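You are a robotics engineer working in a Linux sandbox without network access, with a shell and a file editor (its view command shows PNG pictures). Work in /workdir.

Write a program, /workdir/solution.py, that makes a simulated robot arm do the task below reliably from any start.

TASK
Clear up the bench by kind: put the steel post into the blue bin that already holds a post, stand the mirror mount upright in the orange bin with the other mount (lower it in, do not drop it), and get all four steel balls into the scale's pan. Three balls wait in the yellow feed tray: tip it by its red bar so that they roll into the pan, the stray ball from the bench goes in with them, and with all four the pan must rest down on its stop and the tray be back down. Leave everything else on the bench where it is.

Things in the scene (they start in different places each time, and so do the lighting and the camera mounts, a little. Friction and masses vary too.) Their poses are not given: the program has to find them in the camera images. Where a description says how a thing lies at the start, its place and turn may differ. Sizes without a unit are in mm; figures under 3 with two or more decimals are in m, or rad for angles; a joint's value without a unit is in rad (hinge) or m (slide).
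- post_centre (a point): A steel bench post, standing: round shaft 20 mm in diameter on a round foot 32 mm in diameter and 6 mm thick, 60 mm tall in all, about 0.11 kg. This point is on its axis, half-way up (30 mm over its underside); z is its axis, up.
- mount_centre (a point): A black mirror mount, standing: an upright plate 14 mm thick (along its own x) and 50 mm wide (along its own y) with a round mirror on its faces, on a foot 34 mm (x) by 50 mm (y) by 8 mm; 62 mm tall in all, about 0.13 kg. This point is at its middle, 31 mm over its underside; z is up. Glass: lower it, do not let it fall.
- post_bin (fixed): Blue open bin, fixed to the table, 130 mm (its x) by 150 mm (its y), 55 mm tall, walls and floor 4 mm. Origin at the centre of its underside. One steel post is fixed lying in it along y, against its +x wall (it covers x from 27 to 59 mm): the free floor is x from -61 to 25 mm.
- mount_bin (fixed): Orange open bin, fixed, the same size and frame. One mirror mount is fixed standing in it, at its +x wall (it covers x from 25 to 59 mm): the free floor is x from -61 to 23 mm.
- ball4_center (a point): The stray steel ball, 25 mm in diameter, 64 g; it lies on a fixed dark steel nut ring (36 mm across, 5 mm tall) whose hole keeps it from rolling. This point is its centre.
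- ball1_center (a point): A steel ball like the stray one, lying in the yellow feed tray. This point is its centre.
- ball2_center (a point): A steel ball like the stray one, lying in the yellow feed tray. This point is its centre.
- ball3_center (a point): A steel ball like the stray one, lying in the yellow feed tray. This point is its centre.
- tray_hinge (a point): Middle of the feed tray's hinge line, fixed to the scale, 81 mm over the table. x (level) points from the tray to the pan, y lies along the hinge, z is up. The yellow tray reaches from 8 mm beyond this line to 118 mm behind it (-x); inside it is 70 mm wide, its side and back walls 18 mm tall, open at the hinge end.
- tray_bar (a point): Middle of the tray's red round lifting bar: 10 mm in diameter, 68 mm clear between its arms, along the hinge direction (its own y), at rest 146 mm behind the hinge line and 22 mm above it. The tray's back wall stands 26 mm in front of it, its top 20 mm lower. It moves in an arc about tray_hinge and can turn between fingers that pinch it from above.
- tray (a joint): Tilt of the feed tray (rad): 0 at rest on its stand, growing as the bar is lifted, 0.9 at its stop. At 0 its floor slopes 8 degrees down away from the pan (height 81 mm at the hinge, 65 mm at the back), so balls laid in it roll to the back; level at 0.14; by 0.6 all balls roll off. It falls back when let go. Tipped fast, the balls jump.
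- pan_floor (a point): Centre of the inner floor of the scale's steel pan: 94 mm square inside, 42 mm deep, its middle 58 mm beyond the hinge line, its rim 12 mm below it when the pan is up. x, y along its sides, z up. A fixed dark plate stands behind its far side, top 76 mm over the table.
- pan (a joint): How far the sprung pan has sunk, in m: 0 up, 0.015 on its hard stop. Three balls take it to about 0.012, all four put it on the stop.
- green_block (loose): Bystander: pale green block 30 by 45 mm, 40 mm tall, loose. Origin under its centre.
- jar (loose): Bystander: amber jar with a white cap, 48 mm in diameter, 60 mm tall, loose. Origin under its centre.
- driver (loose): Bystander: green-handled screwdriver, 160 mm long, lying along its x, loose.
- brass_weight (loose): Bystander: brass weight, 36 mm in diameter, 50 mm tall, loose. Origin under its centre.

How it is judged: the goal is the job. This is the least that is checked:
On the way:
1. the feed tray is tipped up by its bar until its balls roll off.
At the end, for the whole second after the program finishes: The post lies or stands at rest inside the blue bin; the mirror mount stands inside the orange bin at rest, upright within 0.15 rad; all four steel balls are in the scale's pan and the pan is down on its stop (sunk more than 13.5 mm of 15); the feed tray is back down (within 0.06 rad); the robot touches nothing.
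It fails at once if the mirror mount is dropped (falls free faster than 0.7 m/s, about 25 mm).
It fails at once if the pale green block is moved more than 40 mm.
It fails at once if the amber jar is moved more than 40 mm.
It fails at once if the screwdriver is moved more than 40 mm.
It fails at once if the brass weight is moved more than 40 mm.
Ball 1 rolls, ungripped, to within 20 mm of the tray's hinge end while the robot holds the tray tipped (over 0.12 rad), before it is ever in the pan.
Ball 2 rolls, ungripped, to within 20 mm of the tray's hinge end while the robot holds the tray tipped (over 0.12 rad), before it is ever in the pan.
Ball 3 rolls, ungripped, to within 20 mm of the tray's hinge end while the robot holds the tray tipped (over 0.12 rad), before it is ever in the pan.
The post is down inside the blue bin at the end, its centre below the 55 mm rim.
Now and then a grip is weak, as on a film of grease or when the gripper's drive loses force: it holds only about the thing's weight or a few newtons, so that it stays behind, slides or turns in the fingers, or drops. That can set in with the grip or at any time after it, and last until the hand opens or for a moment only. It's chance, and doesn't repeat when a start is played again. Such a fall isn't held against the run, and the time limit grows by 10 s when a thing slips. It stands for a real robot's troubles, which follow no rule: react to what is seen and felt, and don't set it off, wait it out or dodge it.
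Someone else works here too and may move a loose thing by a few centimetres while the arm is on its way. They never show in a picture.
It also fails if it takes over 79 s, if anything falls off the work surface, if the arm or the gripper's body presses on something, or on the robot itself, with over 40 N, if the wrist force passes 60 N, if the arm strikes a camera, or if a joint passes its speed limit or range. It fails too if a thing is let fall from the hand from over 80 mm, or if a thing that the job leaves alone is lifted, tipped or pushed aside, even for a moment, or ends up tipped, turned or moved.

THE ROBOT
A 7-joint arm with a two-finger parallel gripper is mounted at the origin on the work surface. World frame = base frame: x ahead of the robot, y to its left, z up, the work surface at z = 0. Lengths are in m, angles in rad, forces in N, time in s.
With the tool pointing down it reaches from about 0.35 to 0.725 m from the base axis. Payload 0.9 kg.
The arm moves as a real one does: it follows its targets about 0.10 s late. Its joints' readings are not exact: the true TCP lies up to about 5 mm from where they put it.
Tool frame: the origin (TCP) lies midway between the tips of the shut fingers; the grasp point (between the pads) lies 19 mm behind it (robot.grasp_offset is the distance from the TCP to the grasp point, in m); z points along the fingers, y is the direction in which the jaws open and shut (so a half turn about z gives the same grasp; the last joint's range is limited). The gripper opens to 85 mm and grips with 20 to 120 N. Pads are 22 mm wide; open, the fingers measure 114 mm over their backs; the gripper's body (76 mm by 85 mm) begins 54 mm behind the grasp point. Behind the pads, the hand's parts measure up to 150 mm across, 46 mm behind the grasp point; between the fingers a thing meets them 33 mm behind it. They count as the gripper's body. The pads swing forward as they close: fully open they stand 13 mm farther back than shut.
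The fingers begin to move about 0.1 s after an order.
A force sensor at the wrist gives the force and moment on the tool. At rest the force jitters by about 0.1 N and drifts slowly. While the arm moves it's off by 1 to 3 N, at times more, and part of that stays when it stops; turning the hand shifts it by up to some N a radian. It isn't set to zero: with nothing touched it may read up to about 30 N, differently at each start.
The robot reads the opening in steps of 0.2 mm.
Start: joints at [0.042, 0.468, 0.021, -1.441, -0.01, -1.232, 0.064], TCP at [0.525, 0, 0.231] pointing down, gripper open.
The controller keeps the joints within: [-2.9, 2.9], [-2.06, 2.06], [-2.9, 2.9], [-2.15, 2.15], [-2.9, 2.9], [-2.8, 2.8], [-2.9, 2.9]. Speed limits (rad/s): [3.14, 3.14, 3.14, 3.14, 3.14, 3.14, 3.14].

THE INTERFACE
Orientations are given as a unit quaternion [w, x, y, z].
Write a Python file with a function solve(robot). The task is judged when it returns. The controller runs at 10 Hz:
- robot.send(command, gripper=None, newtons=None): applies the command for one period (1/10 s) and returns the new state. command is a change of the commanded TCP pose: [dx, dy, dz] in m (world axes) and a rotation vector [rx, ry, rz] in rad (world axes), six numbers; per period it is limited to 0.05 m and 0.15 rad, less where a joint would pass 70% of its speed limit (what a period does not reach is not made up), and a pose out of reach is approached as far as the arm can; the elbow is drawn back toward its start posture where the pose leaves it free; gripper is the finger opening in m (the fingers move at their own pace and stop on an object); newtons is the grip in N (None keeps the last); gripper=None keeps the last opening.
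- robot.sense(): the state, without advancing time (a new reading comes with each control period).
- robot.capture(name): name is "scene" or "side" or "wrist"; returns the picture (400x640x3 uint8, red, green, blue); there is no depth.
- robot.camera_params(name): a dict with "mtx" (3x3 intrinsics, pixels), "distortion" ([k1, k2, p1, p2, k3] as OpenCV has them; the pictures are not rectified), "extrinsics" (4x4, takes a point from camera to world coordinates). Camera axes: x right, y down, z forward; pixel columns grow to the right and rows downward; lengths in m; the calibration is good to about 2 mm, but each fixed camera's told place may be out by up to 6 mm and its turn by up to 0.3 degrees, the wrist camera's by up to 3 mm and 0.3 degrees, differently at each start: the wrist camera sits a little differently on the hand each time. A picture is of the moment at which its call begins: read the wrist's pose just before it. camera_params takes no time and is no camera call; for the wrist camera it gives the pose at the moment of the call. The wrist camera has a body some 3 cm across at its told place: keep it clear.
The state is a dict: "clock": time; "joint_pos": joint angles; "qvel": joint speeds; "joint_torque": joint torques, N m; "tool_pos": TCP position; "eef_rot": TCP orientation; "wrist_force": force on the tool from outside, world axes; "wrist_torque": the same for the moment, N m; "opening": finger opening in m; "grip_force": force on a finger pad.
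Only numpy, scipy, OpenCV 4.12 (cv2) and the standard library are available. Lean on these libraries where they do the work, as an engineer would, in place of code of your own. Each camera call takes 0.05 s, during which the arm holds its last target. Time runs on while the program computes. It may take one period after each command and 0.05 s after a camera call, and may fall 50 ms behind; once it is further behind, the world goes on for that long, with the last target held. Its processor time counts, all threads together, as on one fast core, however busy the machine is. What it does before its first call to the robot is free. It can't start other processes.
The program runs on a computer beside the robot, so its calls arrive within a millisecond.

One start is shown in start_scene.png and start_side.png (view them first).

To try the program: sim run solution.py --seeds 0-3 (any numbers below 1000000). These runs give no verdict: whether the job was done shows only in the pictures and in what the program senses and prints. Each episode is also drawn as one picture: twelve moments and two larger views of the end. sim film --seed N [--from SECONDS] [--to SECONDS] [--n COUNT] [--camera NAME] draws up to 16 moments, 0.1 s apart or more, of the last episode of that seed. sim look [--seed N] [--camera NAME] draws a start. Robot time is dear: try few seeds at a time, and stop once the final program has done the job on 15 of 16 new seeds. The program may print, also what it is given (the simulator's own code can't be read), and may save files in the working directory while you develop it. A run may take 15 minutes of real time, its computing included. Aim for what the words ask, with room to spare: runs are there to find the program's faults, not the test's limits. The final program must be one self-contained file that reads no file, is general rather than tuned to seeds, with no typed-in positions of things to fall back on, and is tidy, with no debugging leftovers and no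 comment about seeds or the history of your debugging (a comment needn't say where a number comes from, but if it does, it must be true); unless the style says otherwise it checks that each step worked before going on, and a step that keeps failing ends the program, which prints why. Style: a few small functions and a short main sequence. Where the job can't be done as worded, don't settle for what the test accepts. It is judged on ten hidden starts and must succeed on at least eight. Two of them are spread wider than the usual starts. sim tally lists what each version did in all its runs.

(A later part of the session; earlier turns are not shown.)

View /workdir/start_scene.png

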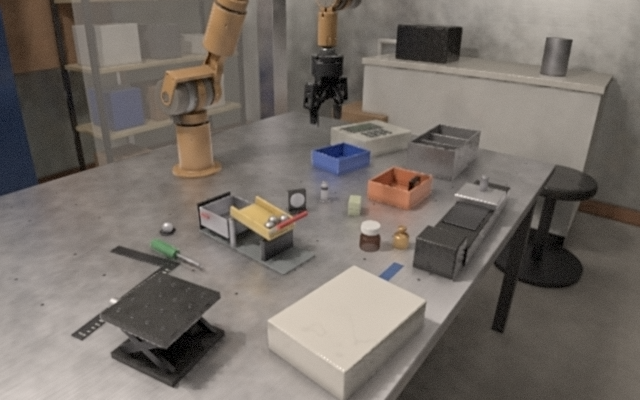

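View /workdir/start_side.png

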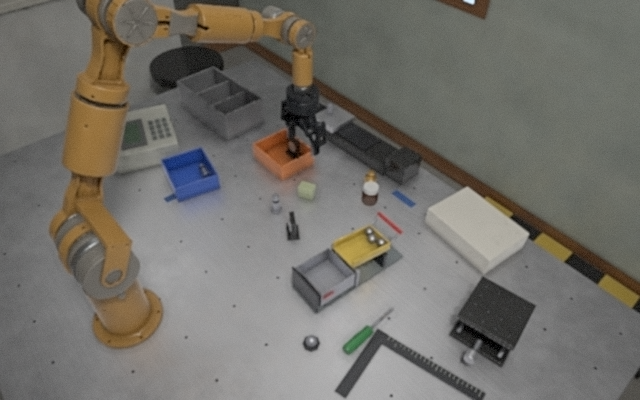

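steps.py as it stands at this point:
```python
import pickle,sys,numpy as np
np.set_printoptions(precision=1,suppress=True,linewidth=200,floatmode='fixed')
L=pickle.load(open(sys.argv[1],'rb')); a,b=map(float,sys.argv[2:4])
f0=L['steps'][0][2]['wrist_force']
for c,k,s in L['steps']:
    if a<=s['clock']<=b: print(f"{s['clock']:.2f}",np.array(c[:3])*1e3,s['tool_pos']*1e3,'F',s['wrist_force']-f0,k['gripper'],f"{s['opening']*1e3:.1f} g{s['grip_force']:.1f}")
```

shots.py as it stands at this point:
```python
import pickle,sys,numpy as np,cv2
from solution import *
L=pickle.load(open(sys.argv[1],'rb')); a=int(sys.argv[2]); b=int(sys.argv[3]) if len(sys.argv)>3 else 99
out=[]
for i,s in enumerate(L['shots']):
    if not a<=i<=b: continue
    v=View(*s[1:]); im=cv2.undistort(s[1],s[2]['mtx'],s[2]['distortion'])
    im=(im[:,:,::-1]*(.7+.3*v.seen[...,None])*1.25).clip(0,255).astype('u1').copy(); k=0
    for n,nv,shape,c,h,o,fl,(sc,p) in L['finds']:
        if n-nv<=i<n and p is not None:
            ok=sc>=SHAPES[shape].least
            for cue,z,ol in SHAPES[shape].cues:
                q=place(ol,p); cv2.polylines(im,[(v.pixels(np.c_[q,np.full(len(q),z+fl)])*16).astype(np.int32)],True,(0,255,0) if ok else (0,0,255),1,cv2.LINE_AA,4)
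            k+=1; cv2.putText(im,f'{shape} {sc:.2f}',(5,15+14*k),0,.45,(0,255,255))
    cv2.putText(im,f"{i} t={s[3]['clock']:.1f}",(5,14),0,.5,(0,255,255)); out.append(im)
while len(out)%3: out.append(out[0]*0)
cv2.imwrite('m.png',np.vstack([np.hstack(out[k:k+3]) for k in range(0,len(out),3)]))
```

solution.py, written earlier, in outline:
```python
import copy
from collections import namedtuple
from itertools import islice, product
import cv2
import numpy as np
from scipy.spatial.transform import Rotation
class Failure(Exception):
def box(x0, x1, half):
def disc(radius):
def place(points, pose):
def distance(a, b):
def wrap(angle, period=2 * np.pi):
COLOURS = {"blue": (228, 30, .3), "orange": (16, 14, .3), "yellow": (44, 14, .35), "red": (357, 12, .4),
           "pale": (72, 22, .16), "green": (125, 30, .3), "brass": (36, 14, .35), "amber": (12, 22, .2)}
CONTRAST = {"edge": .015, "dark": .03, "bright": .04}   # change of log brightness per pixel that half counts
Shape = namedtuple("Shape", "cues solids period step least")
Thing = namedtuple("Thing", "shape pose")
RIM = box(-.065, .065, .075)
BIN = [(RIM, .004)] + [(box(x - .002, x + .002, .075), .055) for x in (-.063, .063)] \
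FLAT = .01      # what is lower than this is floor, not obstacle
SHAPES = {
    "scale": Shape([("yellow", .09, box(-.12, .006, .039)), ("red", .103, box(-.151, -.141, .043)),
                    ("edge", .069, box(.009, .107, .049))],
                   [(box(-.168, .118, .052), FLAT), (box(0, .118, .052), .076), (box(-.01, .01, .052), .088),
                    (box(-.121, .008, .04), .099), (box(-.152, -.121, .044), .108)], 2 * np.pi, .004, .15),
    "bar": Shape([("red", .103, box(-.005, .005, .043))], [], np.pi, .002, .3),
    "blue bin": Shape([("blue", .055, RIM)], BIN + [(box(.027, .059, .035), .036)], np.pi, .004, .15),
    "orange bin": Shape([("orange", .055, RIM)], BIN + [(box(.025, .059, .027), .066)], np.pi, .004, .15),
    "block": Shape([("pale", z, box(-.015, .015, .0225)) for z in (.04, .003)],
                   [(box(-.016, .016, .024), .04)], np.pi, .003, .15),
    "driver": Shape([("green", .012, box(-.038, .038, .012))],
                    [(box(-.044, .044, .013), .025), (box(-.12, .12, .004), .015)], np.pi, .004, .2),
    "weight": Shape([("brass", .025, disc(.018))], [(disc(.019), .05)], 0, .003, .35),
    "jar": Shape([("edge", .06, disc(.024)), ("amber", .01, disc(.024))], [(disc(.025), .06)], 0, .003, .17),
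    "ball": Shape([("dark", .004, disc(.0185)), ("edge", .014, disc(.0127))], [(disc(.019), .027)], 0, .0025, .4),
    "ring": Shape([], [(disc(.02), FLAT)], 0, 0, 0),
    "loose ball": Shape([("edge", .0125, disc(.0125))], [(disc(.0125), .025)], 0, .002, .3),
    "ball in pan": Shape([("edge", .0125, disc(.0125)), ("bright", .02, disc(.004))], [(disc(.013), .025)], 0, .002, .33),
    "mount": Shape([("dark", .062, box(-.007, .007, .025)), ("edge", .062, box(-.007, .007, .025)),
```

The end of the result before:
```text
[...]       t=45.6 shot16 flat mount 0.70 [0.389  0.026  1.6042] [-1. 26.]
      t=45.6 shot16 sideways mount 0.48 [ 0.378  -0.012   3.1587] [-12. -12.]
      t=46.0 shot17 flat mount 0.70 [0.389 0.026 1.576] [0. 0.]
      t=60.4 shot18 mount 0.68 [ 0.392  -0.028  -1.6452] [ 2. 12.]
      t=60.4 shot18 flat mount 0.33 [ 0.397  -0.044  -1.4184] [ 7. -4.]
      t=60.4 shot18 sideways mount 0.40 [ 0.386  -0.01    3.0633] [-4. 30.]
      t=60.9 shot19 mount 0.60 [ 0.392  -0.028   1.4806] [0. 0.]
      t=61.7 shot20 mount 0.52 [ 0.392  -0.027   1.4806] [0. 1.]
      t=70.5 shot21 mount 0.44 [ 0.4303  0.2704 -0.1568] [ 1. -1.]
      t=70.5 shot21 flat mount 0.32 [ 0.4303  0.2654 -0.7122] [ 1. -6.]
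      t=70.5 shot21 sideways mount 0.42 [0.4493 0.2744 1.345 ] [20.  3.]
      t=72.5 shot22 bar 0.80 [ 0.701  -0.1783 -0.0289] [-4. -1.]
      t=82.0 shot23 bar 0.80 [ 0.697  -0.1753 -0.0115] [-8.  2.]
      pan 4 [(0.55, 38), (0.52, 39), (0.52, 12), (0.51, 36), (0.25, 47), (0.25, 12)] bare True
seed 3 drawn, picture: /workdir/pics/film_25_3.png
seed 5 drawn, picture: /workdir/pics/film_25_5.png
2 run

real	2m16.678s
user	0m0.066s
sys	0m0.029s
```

```bash
cd /workdir; python3 steps.py data/run_f_326807903.pkl 20.8 25; python3 steps.py data/run_f_326807903.pkl 46 60 | awk 'NR%3==0';  python3 shots.py data/run_f_327382199.pkl 10 24; cp m.png m2.png; python3 shots.py data/run_f_326807903.pkl 13 21; cp m.png m3.png; python3 shots.py data/run_e_325375838.pkl 13 15
```

View /workdir/m2.png

View /workdir/m3.png

View /workdir/m.png

```text
20.85 [  0.0   0.0 -12.0] [449.2  52.1  49.0] F [ 0.6 -0.1  0.5] 0.048 48.1 g0.0
20.95 [  0.0   0.0 -10.0] [448.8  52.1  37.1] F [ 0.7 -0.8  0.7] 0.048 48.1 g0.0
21.05 [ 0.0  0.0 -6.0] [448.4  52.0  27.6] F [ 0.2 -0.3  0.4] 0.048 48.1 g0.0
21.15 [ 0.0  0.0 -2.0] [448.1  51.9  22.1] F [ 0.7 -0.9  0.3] 0.048 48.1 g0.0
21.25 [0.0 0.0 0.0] [448.3  51.9  20.6] F [ 0.8 -0.4  0.5] 0.0 48.1 g0.0
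21.35 [0.0 0.0 0.0] [448.2  51.9  20.6] F [ 0.7 -0.2  0.4] 0.0 34.7 g0.0
21.45 [0.0 0.0 0.0] [448.1  52.0  20.6] F [ 1.5 -0.5  0.8] 0.0 19.7 g4.0
21.55 [0.0 0.0 0.0] [447.9  51.9  20.6] F [1.5 0.2 1.8] 0.0 19.2 g23.1
21.65 [-0.0 -0.0  2.5] [447.6  51.9  20.7] F [ 1.1 -0.0  0.4] 0.0 19.2 g23.0
21.75 [0.0 0.0 7.5] [445.9  51.5  21.9] F [ 0.4 -0.8 -0.5] 0.0 19.8 g2.8
21.85 [ 0.0  0.0 -1.0] [447.0  51.6  27.6] F [ 0.9 -0.6  0.4] 0.0 19.8 g1.7
21.95 [ 0.0  0.0 -1.0] [448.0  51.6  28.9] F [ 0.2 -0.8 -0.4] 0.0 19.8 g1.6
22.05 [0.0 0.0 0.0] [447.9  51.7  29.0] F [ 0.3 -0.6 -0.2] 0.0 19.8 g1.7
22.15 [0.0 0.0 0.0] [448.1  51.8  29.1] F [ 0.1 -0.4 -0.0] 0.0 19.8 g1.6
22.25 [ 0.0  0.0 -1.7] [448.3  51.9  29.3] F [ 0.1 -0.6  0.3] 0.0 19.8 g1.7
22.35 [ 0.0  0.0 -1.3] [448.7  51.9  28.1] F [ 0.2 -0.6  0.6] 0.0 19.8 g1.8
22.45 [ 0.0  0.0 -1.3] [448.7  51.9  26.3] F [ 0.0 -0.9  0.4] 0.0 19.8 g1.9
22.55 [ 0.0  0.0 -1.3] [448.8  52.0  24.7] F [-0.0 -1.5  0.2] 0.0 19.8 g1.9
22.65 [ 0.0  0.0 -1.3] [448.9  52.0  23.2] F [ 0.2 -0.8  0.6] 0.0 19.8 g2.0
22.75 [ 0.0  0.0 -1.3] [449.0  52.1  21.9] F [ 0.4 -0.8  0.3] 0.0 19.8 g2.1
22.85 [ 0.0  0.0 -1.3] [449.2  52.1  20.6] F [-0.1 -0.9  0.3] 0.0 19.8 g2.2
22.95 [ 0.0  0.0 -1.3] [449.3  52.1  19.3] F [-0.0 -0.7  0.1] 0.0 19.8 g1.9
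23.05 [ 0.0  0.0 -1.3] [449.5  52.2  18.0] F [ 0.2 -1.0  0.1] 0.0 19.8 g1.8
23.15 [ 0.0  0.0 -1.3] [449.5  52.2  16.7] F [-0.1 -0.9 -0.1] 0.0 19.8 g1.8
23.25 [ 0.0  0.0 -1.3] [449.1  52.1  15.3] F [-0.2 -0.8  0.5] 0.0 19.8 g1.8
23.35 [ 0.0  0.0 -1.3] [448.8  52.1  13.9] F [-0.0 -0.6  0.4] 0.0 19.8 g1.8
23.45 [ 0.0  0.0 -1.3] [448.6  52.1  12.5] F [ 0.3 -0.4  0.3] 0.0 19.8 g1.8
23.55 [ 0.0  0.0 -1.3] [448.5  52.1  11.2] F [-0.4 -0.2  0.0] 0.0 19.8 g1.8
23.65 [ 0.0  0.0 -1.3] [448.5  52.2   9.9] F [-0.3 -0.2 -0.1] 0.0 19.8 g1.8
23.75 [ 0.0  0.0 -1.3] [448.5  52.1   8.6] F [-0.2 -0.4  0.1] 0.0 19.8 g1.8
23.85 [ 0.0  0.0 -1.3] [448.4  52.1   7.3] F [ 0.2 -0.1 -0.2] 0.0 19.8 g1.8
23.95 [0.0 0.0 0.0] [448.4  52.2   6.2] F [-0.1  0.0  0.2] 0.03984 19.8 g1.8
24.05 [0.0 0.0 0.0] [448.2  51.8   6.0] F [ 0.1 -0.6  0.1] 0.03984 33.2 g0.0
24.15 [0.0 0.0 0.0] [448.2  51.8   6.1] F [-0.0 -0.8 -0.0] 0.03984 39.8 g0.0
24.25 [0.0 0.0 3.7] [448.1  51.8   6.1] F [ 0.2 -0.4  0.0] 0.03984 39.8 g0.0
24.35 [ 0.0  0.0 11.2] [445.4  51.3   8.9] F [-0.4 -0.1 -1.1] 0.03984 39.8 g0.0
24.45 [ 0.0  0.0 18.7] [444.9  51.4  21.2] F [ 0.3  0.8 -1.8] 0.03984 39.8 g0.0
24.55 [ 0.0  0.0 22.4] [445.6  52.0  40.4] F [-0.3 -0.3 -1.2] 0.03984 39.8 g0.0
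24.65 [ 0.0  0.0 22.4] [446.1  52.3  62.7] F [ 1.3  0.1 -0.7] 0.03984 39.8 g0.0
24.75 [ 0.0  0.0 22.4] [446.4  52.4  85.4] F [ 0.5 -0.1 -0.9] 0.03984 39.8 g0.0
24.85 [ 0.0  0.0 18.7] [446.7  52.5 107.1] F [ 0.3 -1.2  0.3] 0.03984 39.8 g0.0
24.95 [ 0.0  0.0 11.2] [447.1  52.6 124.9] F [1.0 0.2 1.4] 0.03984 39.8 g0.0
46.25 [0.0 0.0 0.0] [390.0  26.2 142.1] F [ 0.4 -1.4  0.6] 0.07 70.1 g0.0
46.55 [-0.0 -0.0  0.0] [387.5  26.1 141.3] F [-0.5  0.5  0.7] 0.07 70.1 g0.0
46.85 [0.0 0.0 0.0] [387.8  27.9 140.1] F [ 0.6  0.2 -0.5] 0.07 70.1 g0.0
47.15 [ 0.0  0.0 -9.2] [390.9  27.6 133.1] F [0.4 0.2 0.3] 0.07 70.1 g0.0
47.45 [  0.0   0.0 -11.1] [389.6  26.1 100.3] F [ 1.1 -0.1  0.1] 0.07 70.1 g0.0
47.75 [  0.0   0.0 -11.1] [389.5  26.0  66.8] F [ 1.0 -0.5 -0.0] 0.07 70.1 g0.0
48.05 [  0.0   0.0 -11.1] [389.4  25.8  33.4] F [ 0.9 -0.1  0.3] 0.07 70.1 g0.0
48.35 [ 0.0  0.0 -1.8] [389.2  24.8   9.1] F [ 0.1 -0.7 -0.1] 0.07 70.1 g0.0
48.65 [ 0.0  0.0 -1.7] [389.4  25.5   7.6] F [ 0.1 -0.5  0.4] 0.07 70.1 g0.0
48.95 [ 0.0  0.0 -1.3] [388.4  25.3   3.1] F [-0.2 -0.9 -0.2] 0.07 70.1 g0.0
49.25 [ 0.0  0.0 -1.3] [389.1  25.8  -0.8] F [ 0.2 -0.3 -0.1] 0.07 70.1 g0.0
49.55 [0.0 0.0 2.1] [389.3  25.7  -3.2] F [-1.6  2.9  9.9] 0.07 70.1 g5.0
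49.85 [0.0 0.0 0.0] [389.1  25.7   6.2] F [-0.2 -0.7  0.6] 0.07 70.1 g0.0
50.15 [0.0 0.0 0.0] [389.4  26.1   7.8] F [-0.0  0.3  1.2] 0.0 49.4 g21.8
50.45 [0.0 0.0 7.4] [388.8  25.7  11.1] F [ 0.2 -0.4 -2.1] 0.0 49.4 g21.6
50.75 [ 0.0  0.0 14.8] [389.5  26.0  47.0] F [ 0.5 -0.3 -1.5] 0.0 49.4 g21.6
51.05 [ 0.0  0.0 14.8] [389.4  26.0  91.4] F [ 0.0 -0.9 -1.3] 0.0 49.4 g21.6
51.35 [0.0 0.0 7.4] [389.6  26.0 132.0] F [ 0.2  0.3 -1.1] 0.0 49.4 g21.6
51.65 [ 0.1 -1.2  0.0] [390.6  26.5 141.1] F [ 1.4  0.5 -0.3] 0.0 49.4 g21.6
51.95 [ 0.2 -2.4  0.0] [390.3  19.9 141.3] F [ 0.5 -0.1 -1.2] 0.0 49.4 g21.6
52.25 [ 0.2 -2.4  0.0] [389.7  11.6 141.3] F [ 0.3 -1.3 -1.0] 0.0 49.3 g21.6
52.55 [ 0.1 -2.5  0.0] [389.5   4.0 141.8] F [-0.2 -1.3 -0.8] 0.0 49.3 g21.6
52.85 [ 0.1 -2.5  0.0] [390.4  -3.4 142.5] F [-0.2 -0.3 -0.7] 0.0 49.3 g21.6
53.15 [ 0.0 -2.5  0.0] [390.5  -9.8 142.3] F [-1.0 -0.4 -1.7] 0.0 49.3 g21.6
53.45 [-0.0 -2.4  0.0] [390.4 -18.6 142.1] F [-1.1 -1.1 -0.8] 0.0 49.3 g21.6
53.75 [-0.1 -2.4  0.0] [392.4 -25.2 142.4] F [ 0.4 -0.5 -0.6] 0.0 49.3 g21.6
54.05 [-0.1 -2.4  0.0] [391.6 -31.0 142.6] F [ 0.7 -0.6 -1.1] 0.0 49.3 g21.6
54.35 [-0.1 -1.2  0.0] [390.7 -37.1 142.3] F [ 0.2  0.0 -0.7] 0.0 49.4 g21.6
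54.65 [ 0.0  0.0 -7.3] [390.8 -39.4 137.7] F [ 0.1 -0.1 -1.2] 0.0 49.4 g21.6
54.95 [  0.0   0.0 -14.6] [390.3 -39.9 101.8] F [-0.1 -0.5 -0.3] 0.0 49.4 g21.6
55.25 [ 0.0  0.0 -2.4] [389.2 -40.6  69.6] F [-0.0  0.2 -2.2] 0.0 49.4 g21.6
55.55 [-0.4  0.0 -0.4] [390.6 -39.9  67.9] F [-0.2 -0.3 -1.1] 0.0 49.4 g21.6
55.85 [0.0 0.0 0.0] [389.7 -39.8  66.6] F [-0.3 -0.1 -1.4] 0.0 49.4 g21.6
56.15 [ 0.0  0.0 -3.0] [389.7 -39.7  63.3] F [-0.3 -0.7 -1.0] 0.0 49.4 g21.6
56.45 [ 0.0  0.0 -3.0] [389.5 -39.8  54.1] F [-0.0 -0.2 -1.0] 0.0 49.4 g21.6
56.75 [ 0.0  0.0 -3.0] [389.6 -39.8  45.2] F [ 0.0  0.2 -0.7] 0.0 49.4 g21.6
57.05 [ 0.0  0.0 -1.3] [389.6 -39.8  38.5] F [ 0.2  0.3 -1.6] 0.0 49.4 g21.6
57.35 [ 0.0  0.0 -1.3] [389.6 -39.7  34.7] F [-0.2 -0.1 -1.3] 0.0 49.4 g21.6
57.65 [ 0.0  0.0 -1.3] [389.6 -39.8  30.8] F [ 0.0  0.2 -1.0] 0.0 49.4 g21.6
57.95 [0.0 0.0 0.0] [389.6 -39.8  30.5] F [-0.5  1.9  3.2] 0.069445 49.4 g22.0
58.25 [0.0 0.0 3.7] [389.3 -40.0  30.6] F [-0.4 -0.1  0.0] 0.069445 69.4 g0.0
58.55 [ 0.0 -0.0 21.9] [391.1 -39.0  64.7] F [-0.3  0.3 -1.2] 0.069445 69.4 g0.0
58.85 [ 0.0  0.0 11.0] [390.0 -39.7 125.3] F [-0.8  0.3  1.1] 0.069445 69.4 g0.0
59.15 [0.0 0.0 0.0] [390.5 -38.1 139.1] F [ 0.4  0.6 -0.6] 0.069445 69.4 g0.0
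59.45 [0.0 0.0 0.0] [390.3 -39.5 140.1] F [-0.2  0.4 -0.1] 0.069445 69.4 g0.0
59.75 [0.0 0.0 0.0] [389.8 -39.8 140.3] F [-0.4 -0.3 -0.1] 0.069445 69.4 g0.0
```

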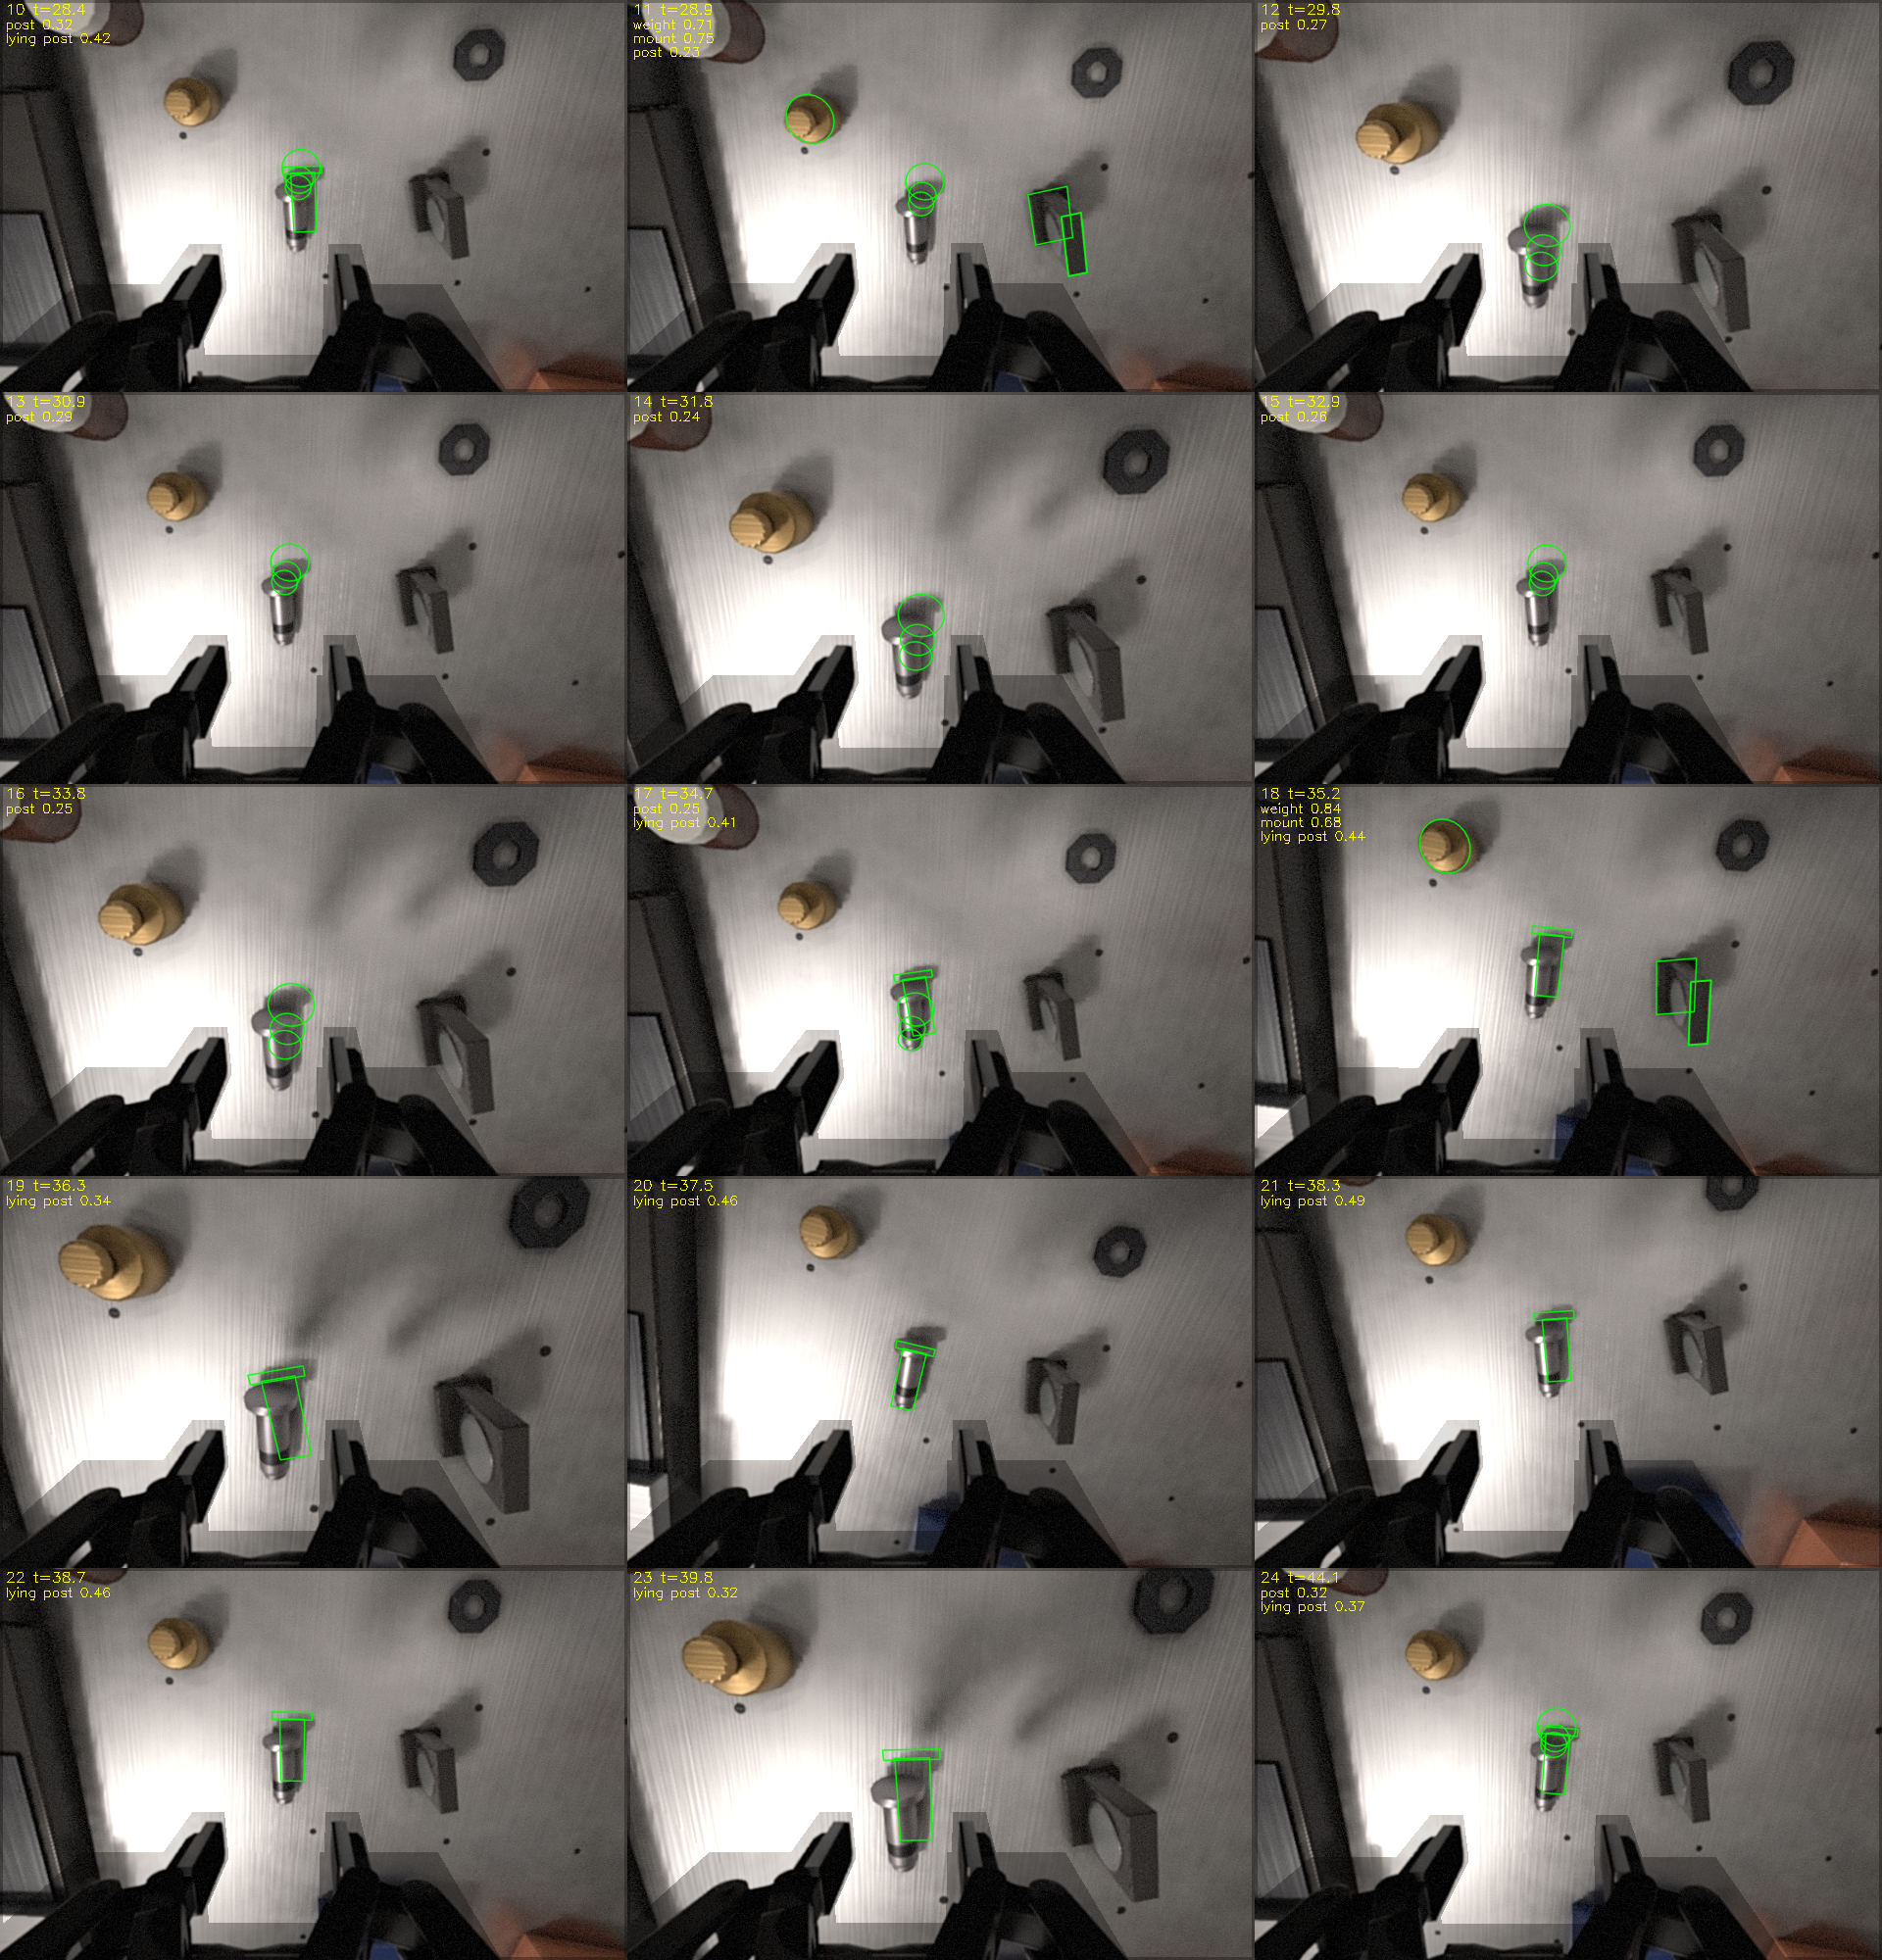

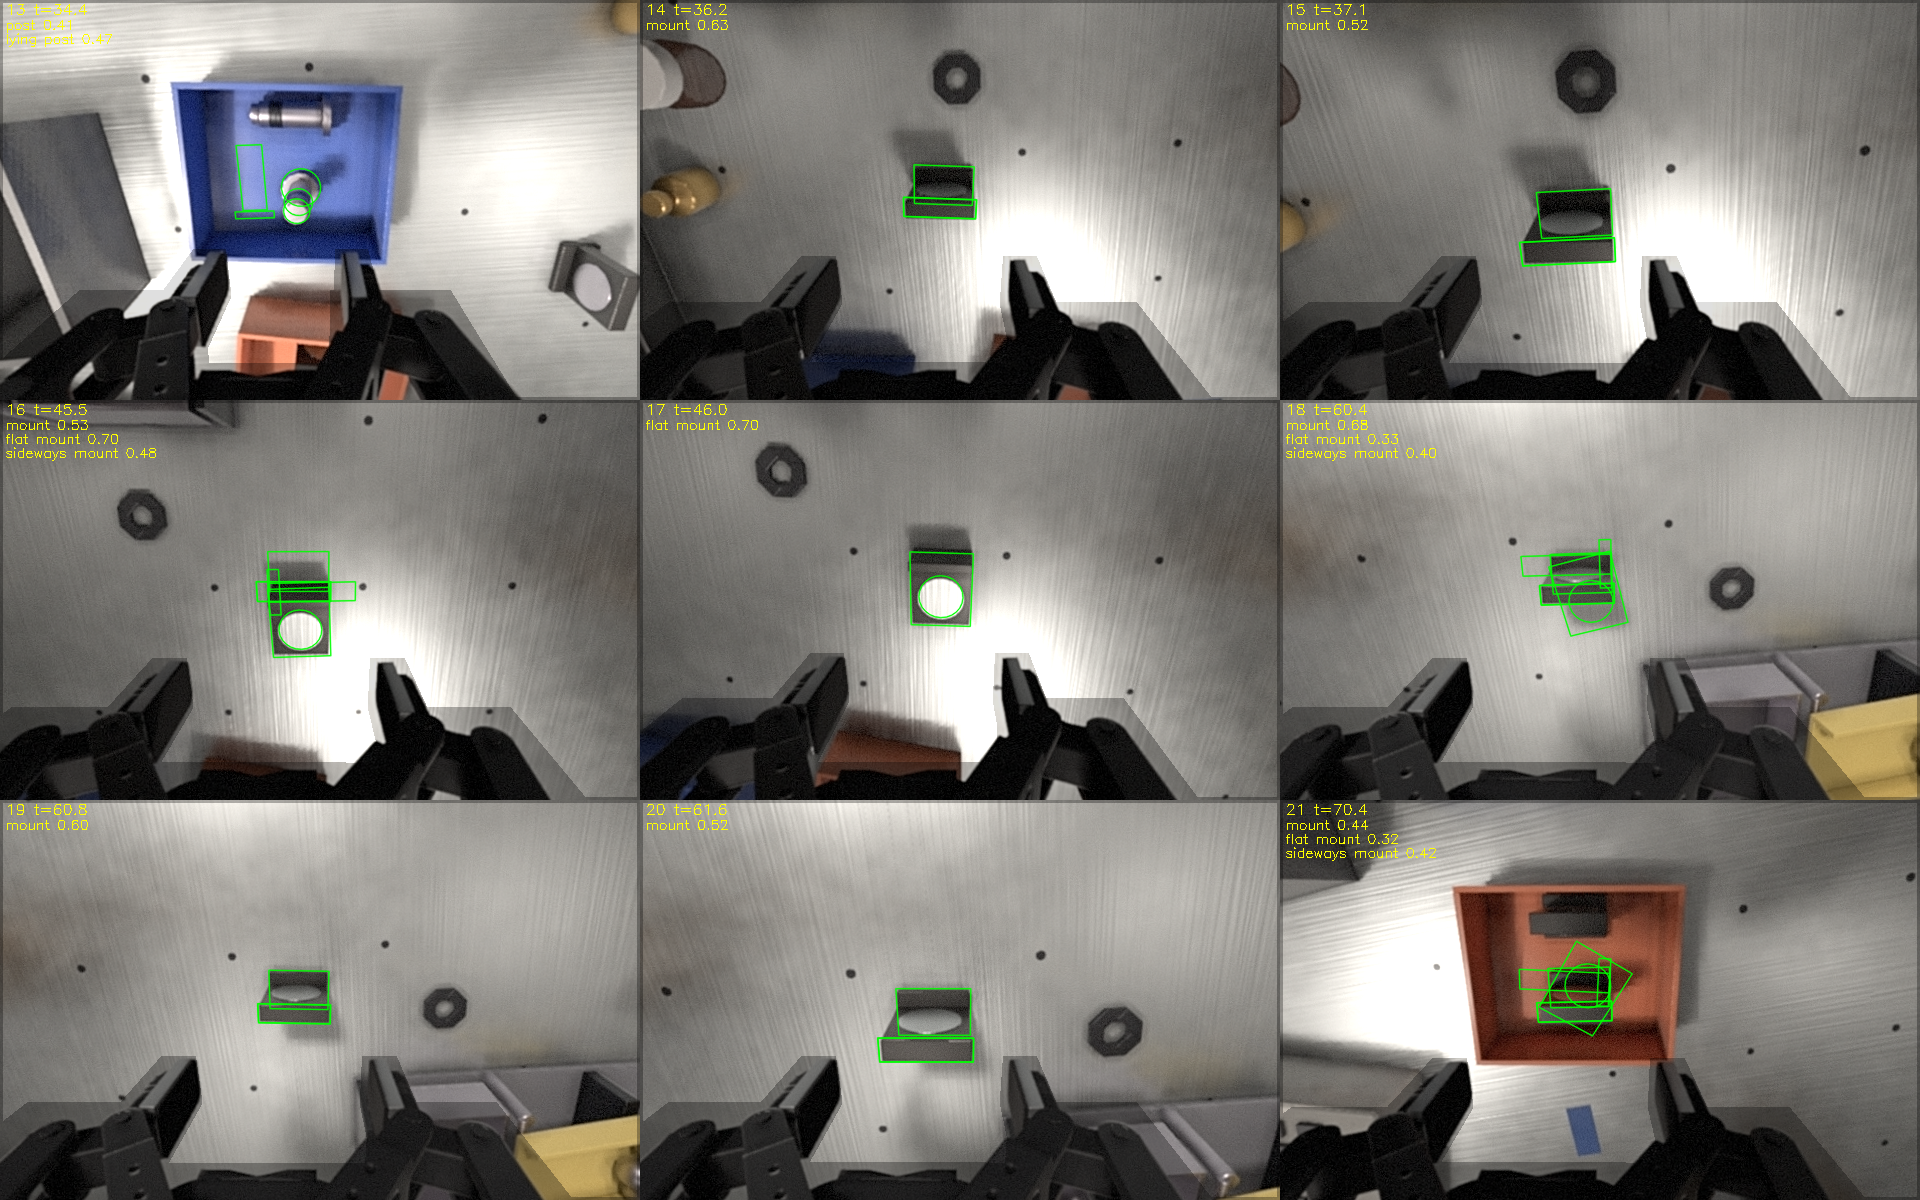

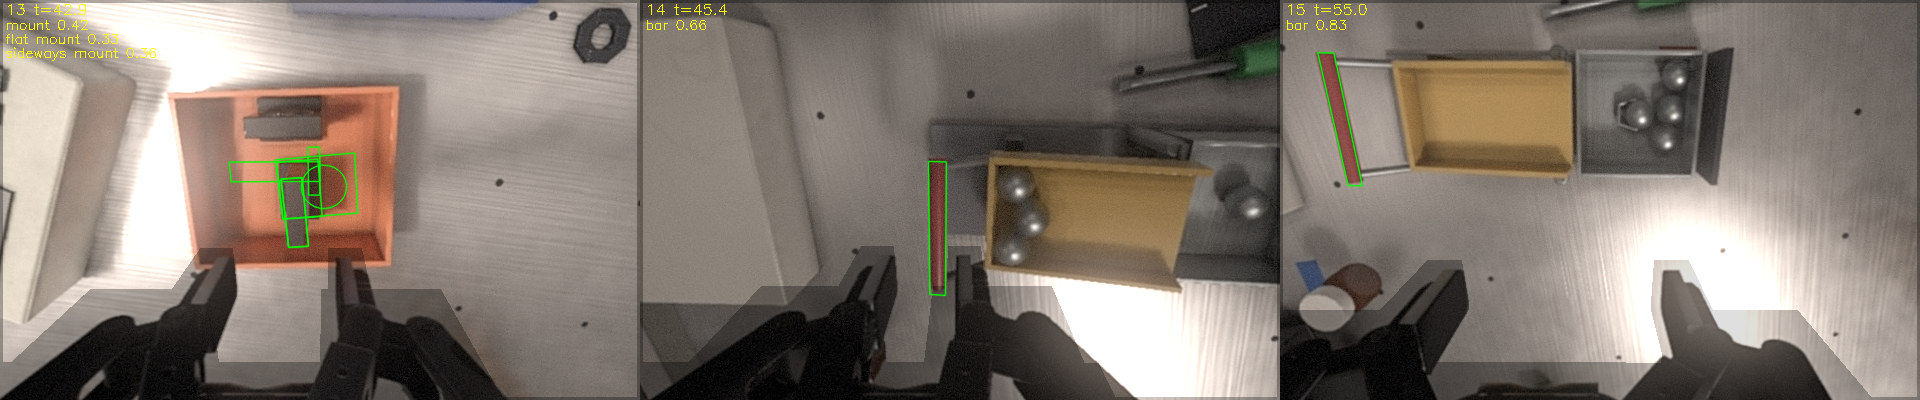

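```bash
cd /workdir; python3 - <<'E'
import pickle,numpy as np
S=pickle.load(open('data/run_f_326807903.pkl','rb'))['steps'];f0=S[0][2]['wrist_force']
print([(round(s['clock'],1),round(np.linalg.norm(s['wrist_force']-f0))) for c,k,s in S if np.linalg.norm(s['wrist_force']-f0)>11])
from solution import *
L=pickle.load(open('data/run_f_327382199.pkl','rb'))
row=[]
def ortho(s,c,z):
    v=View(*s[1:]); g=Grid(np.array(c),.05,.00025); im=v.plan(cv2.undistort(s[1],s[2]['mtx'],s[2]['distortion']),z,g)[:,:,::-1].copy()
    for k in range(0,401,40): im[k,::4]=(0,255,0); im[::4,k]=(0,255,0)
    return im
row=[ortho(L['shots'][i],(.627,.069),.013) for i in (11,19,20,24)]
r2=[]
for f,i in (('run_f_326807903',13),('run_d_979929019',12),('run_b_355436981',10),('run_b_355601038',9)):
    L=pickle.load(open(f'data/{f}.pkl','rb')); r2.append(ortho(L['shots'][i],place([.043,0],L['finds'][1][7][1]),.018))
cv2.imwrite('m.png',np.vstack([np.hstack(row),np.hstack(r2)]))
E
```

View /workdir/m.png

```text
[(12.0, 16), (38.6, 14), (43.1, 16), (43.2, 19), (43.4, 14), (69.0, 24), (69.1, 35), (69.2, 29)]
```

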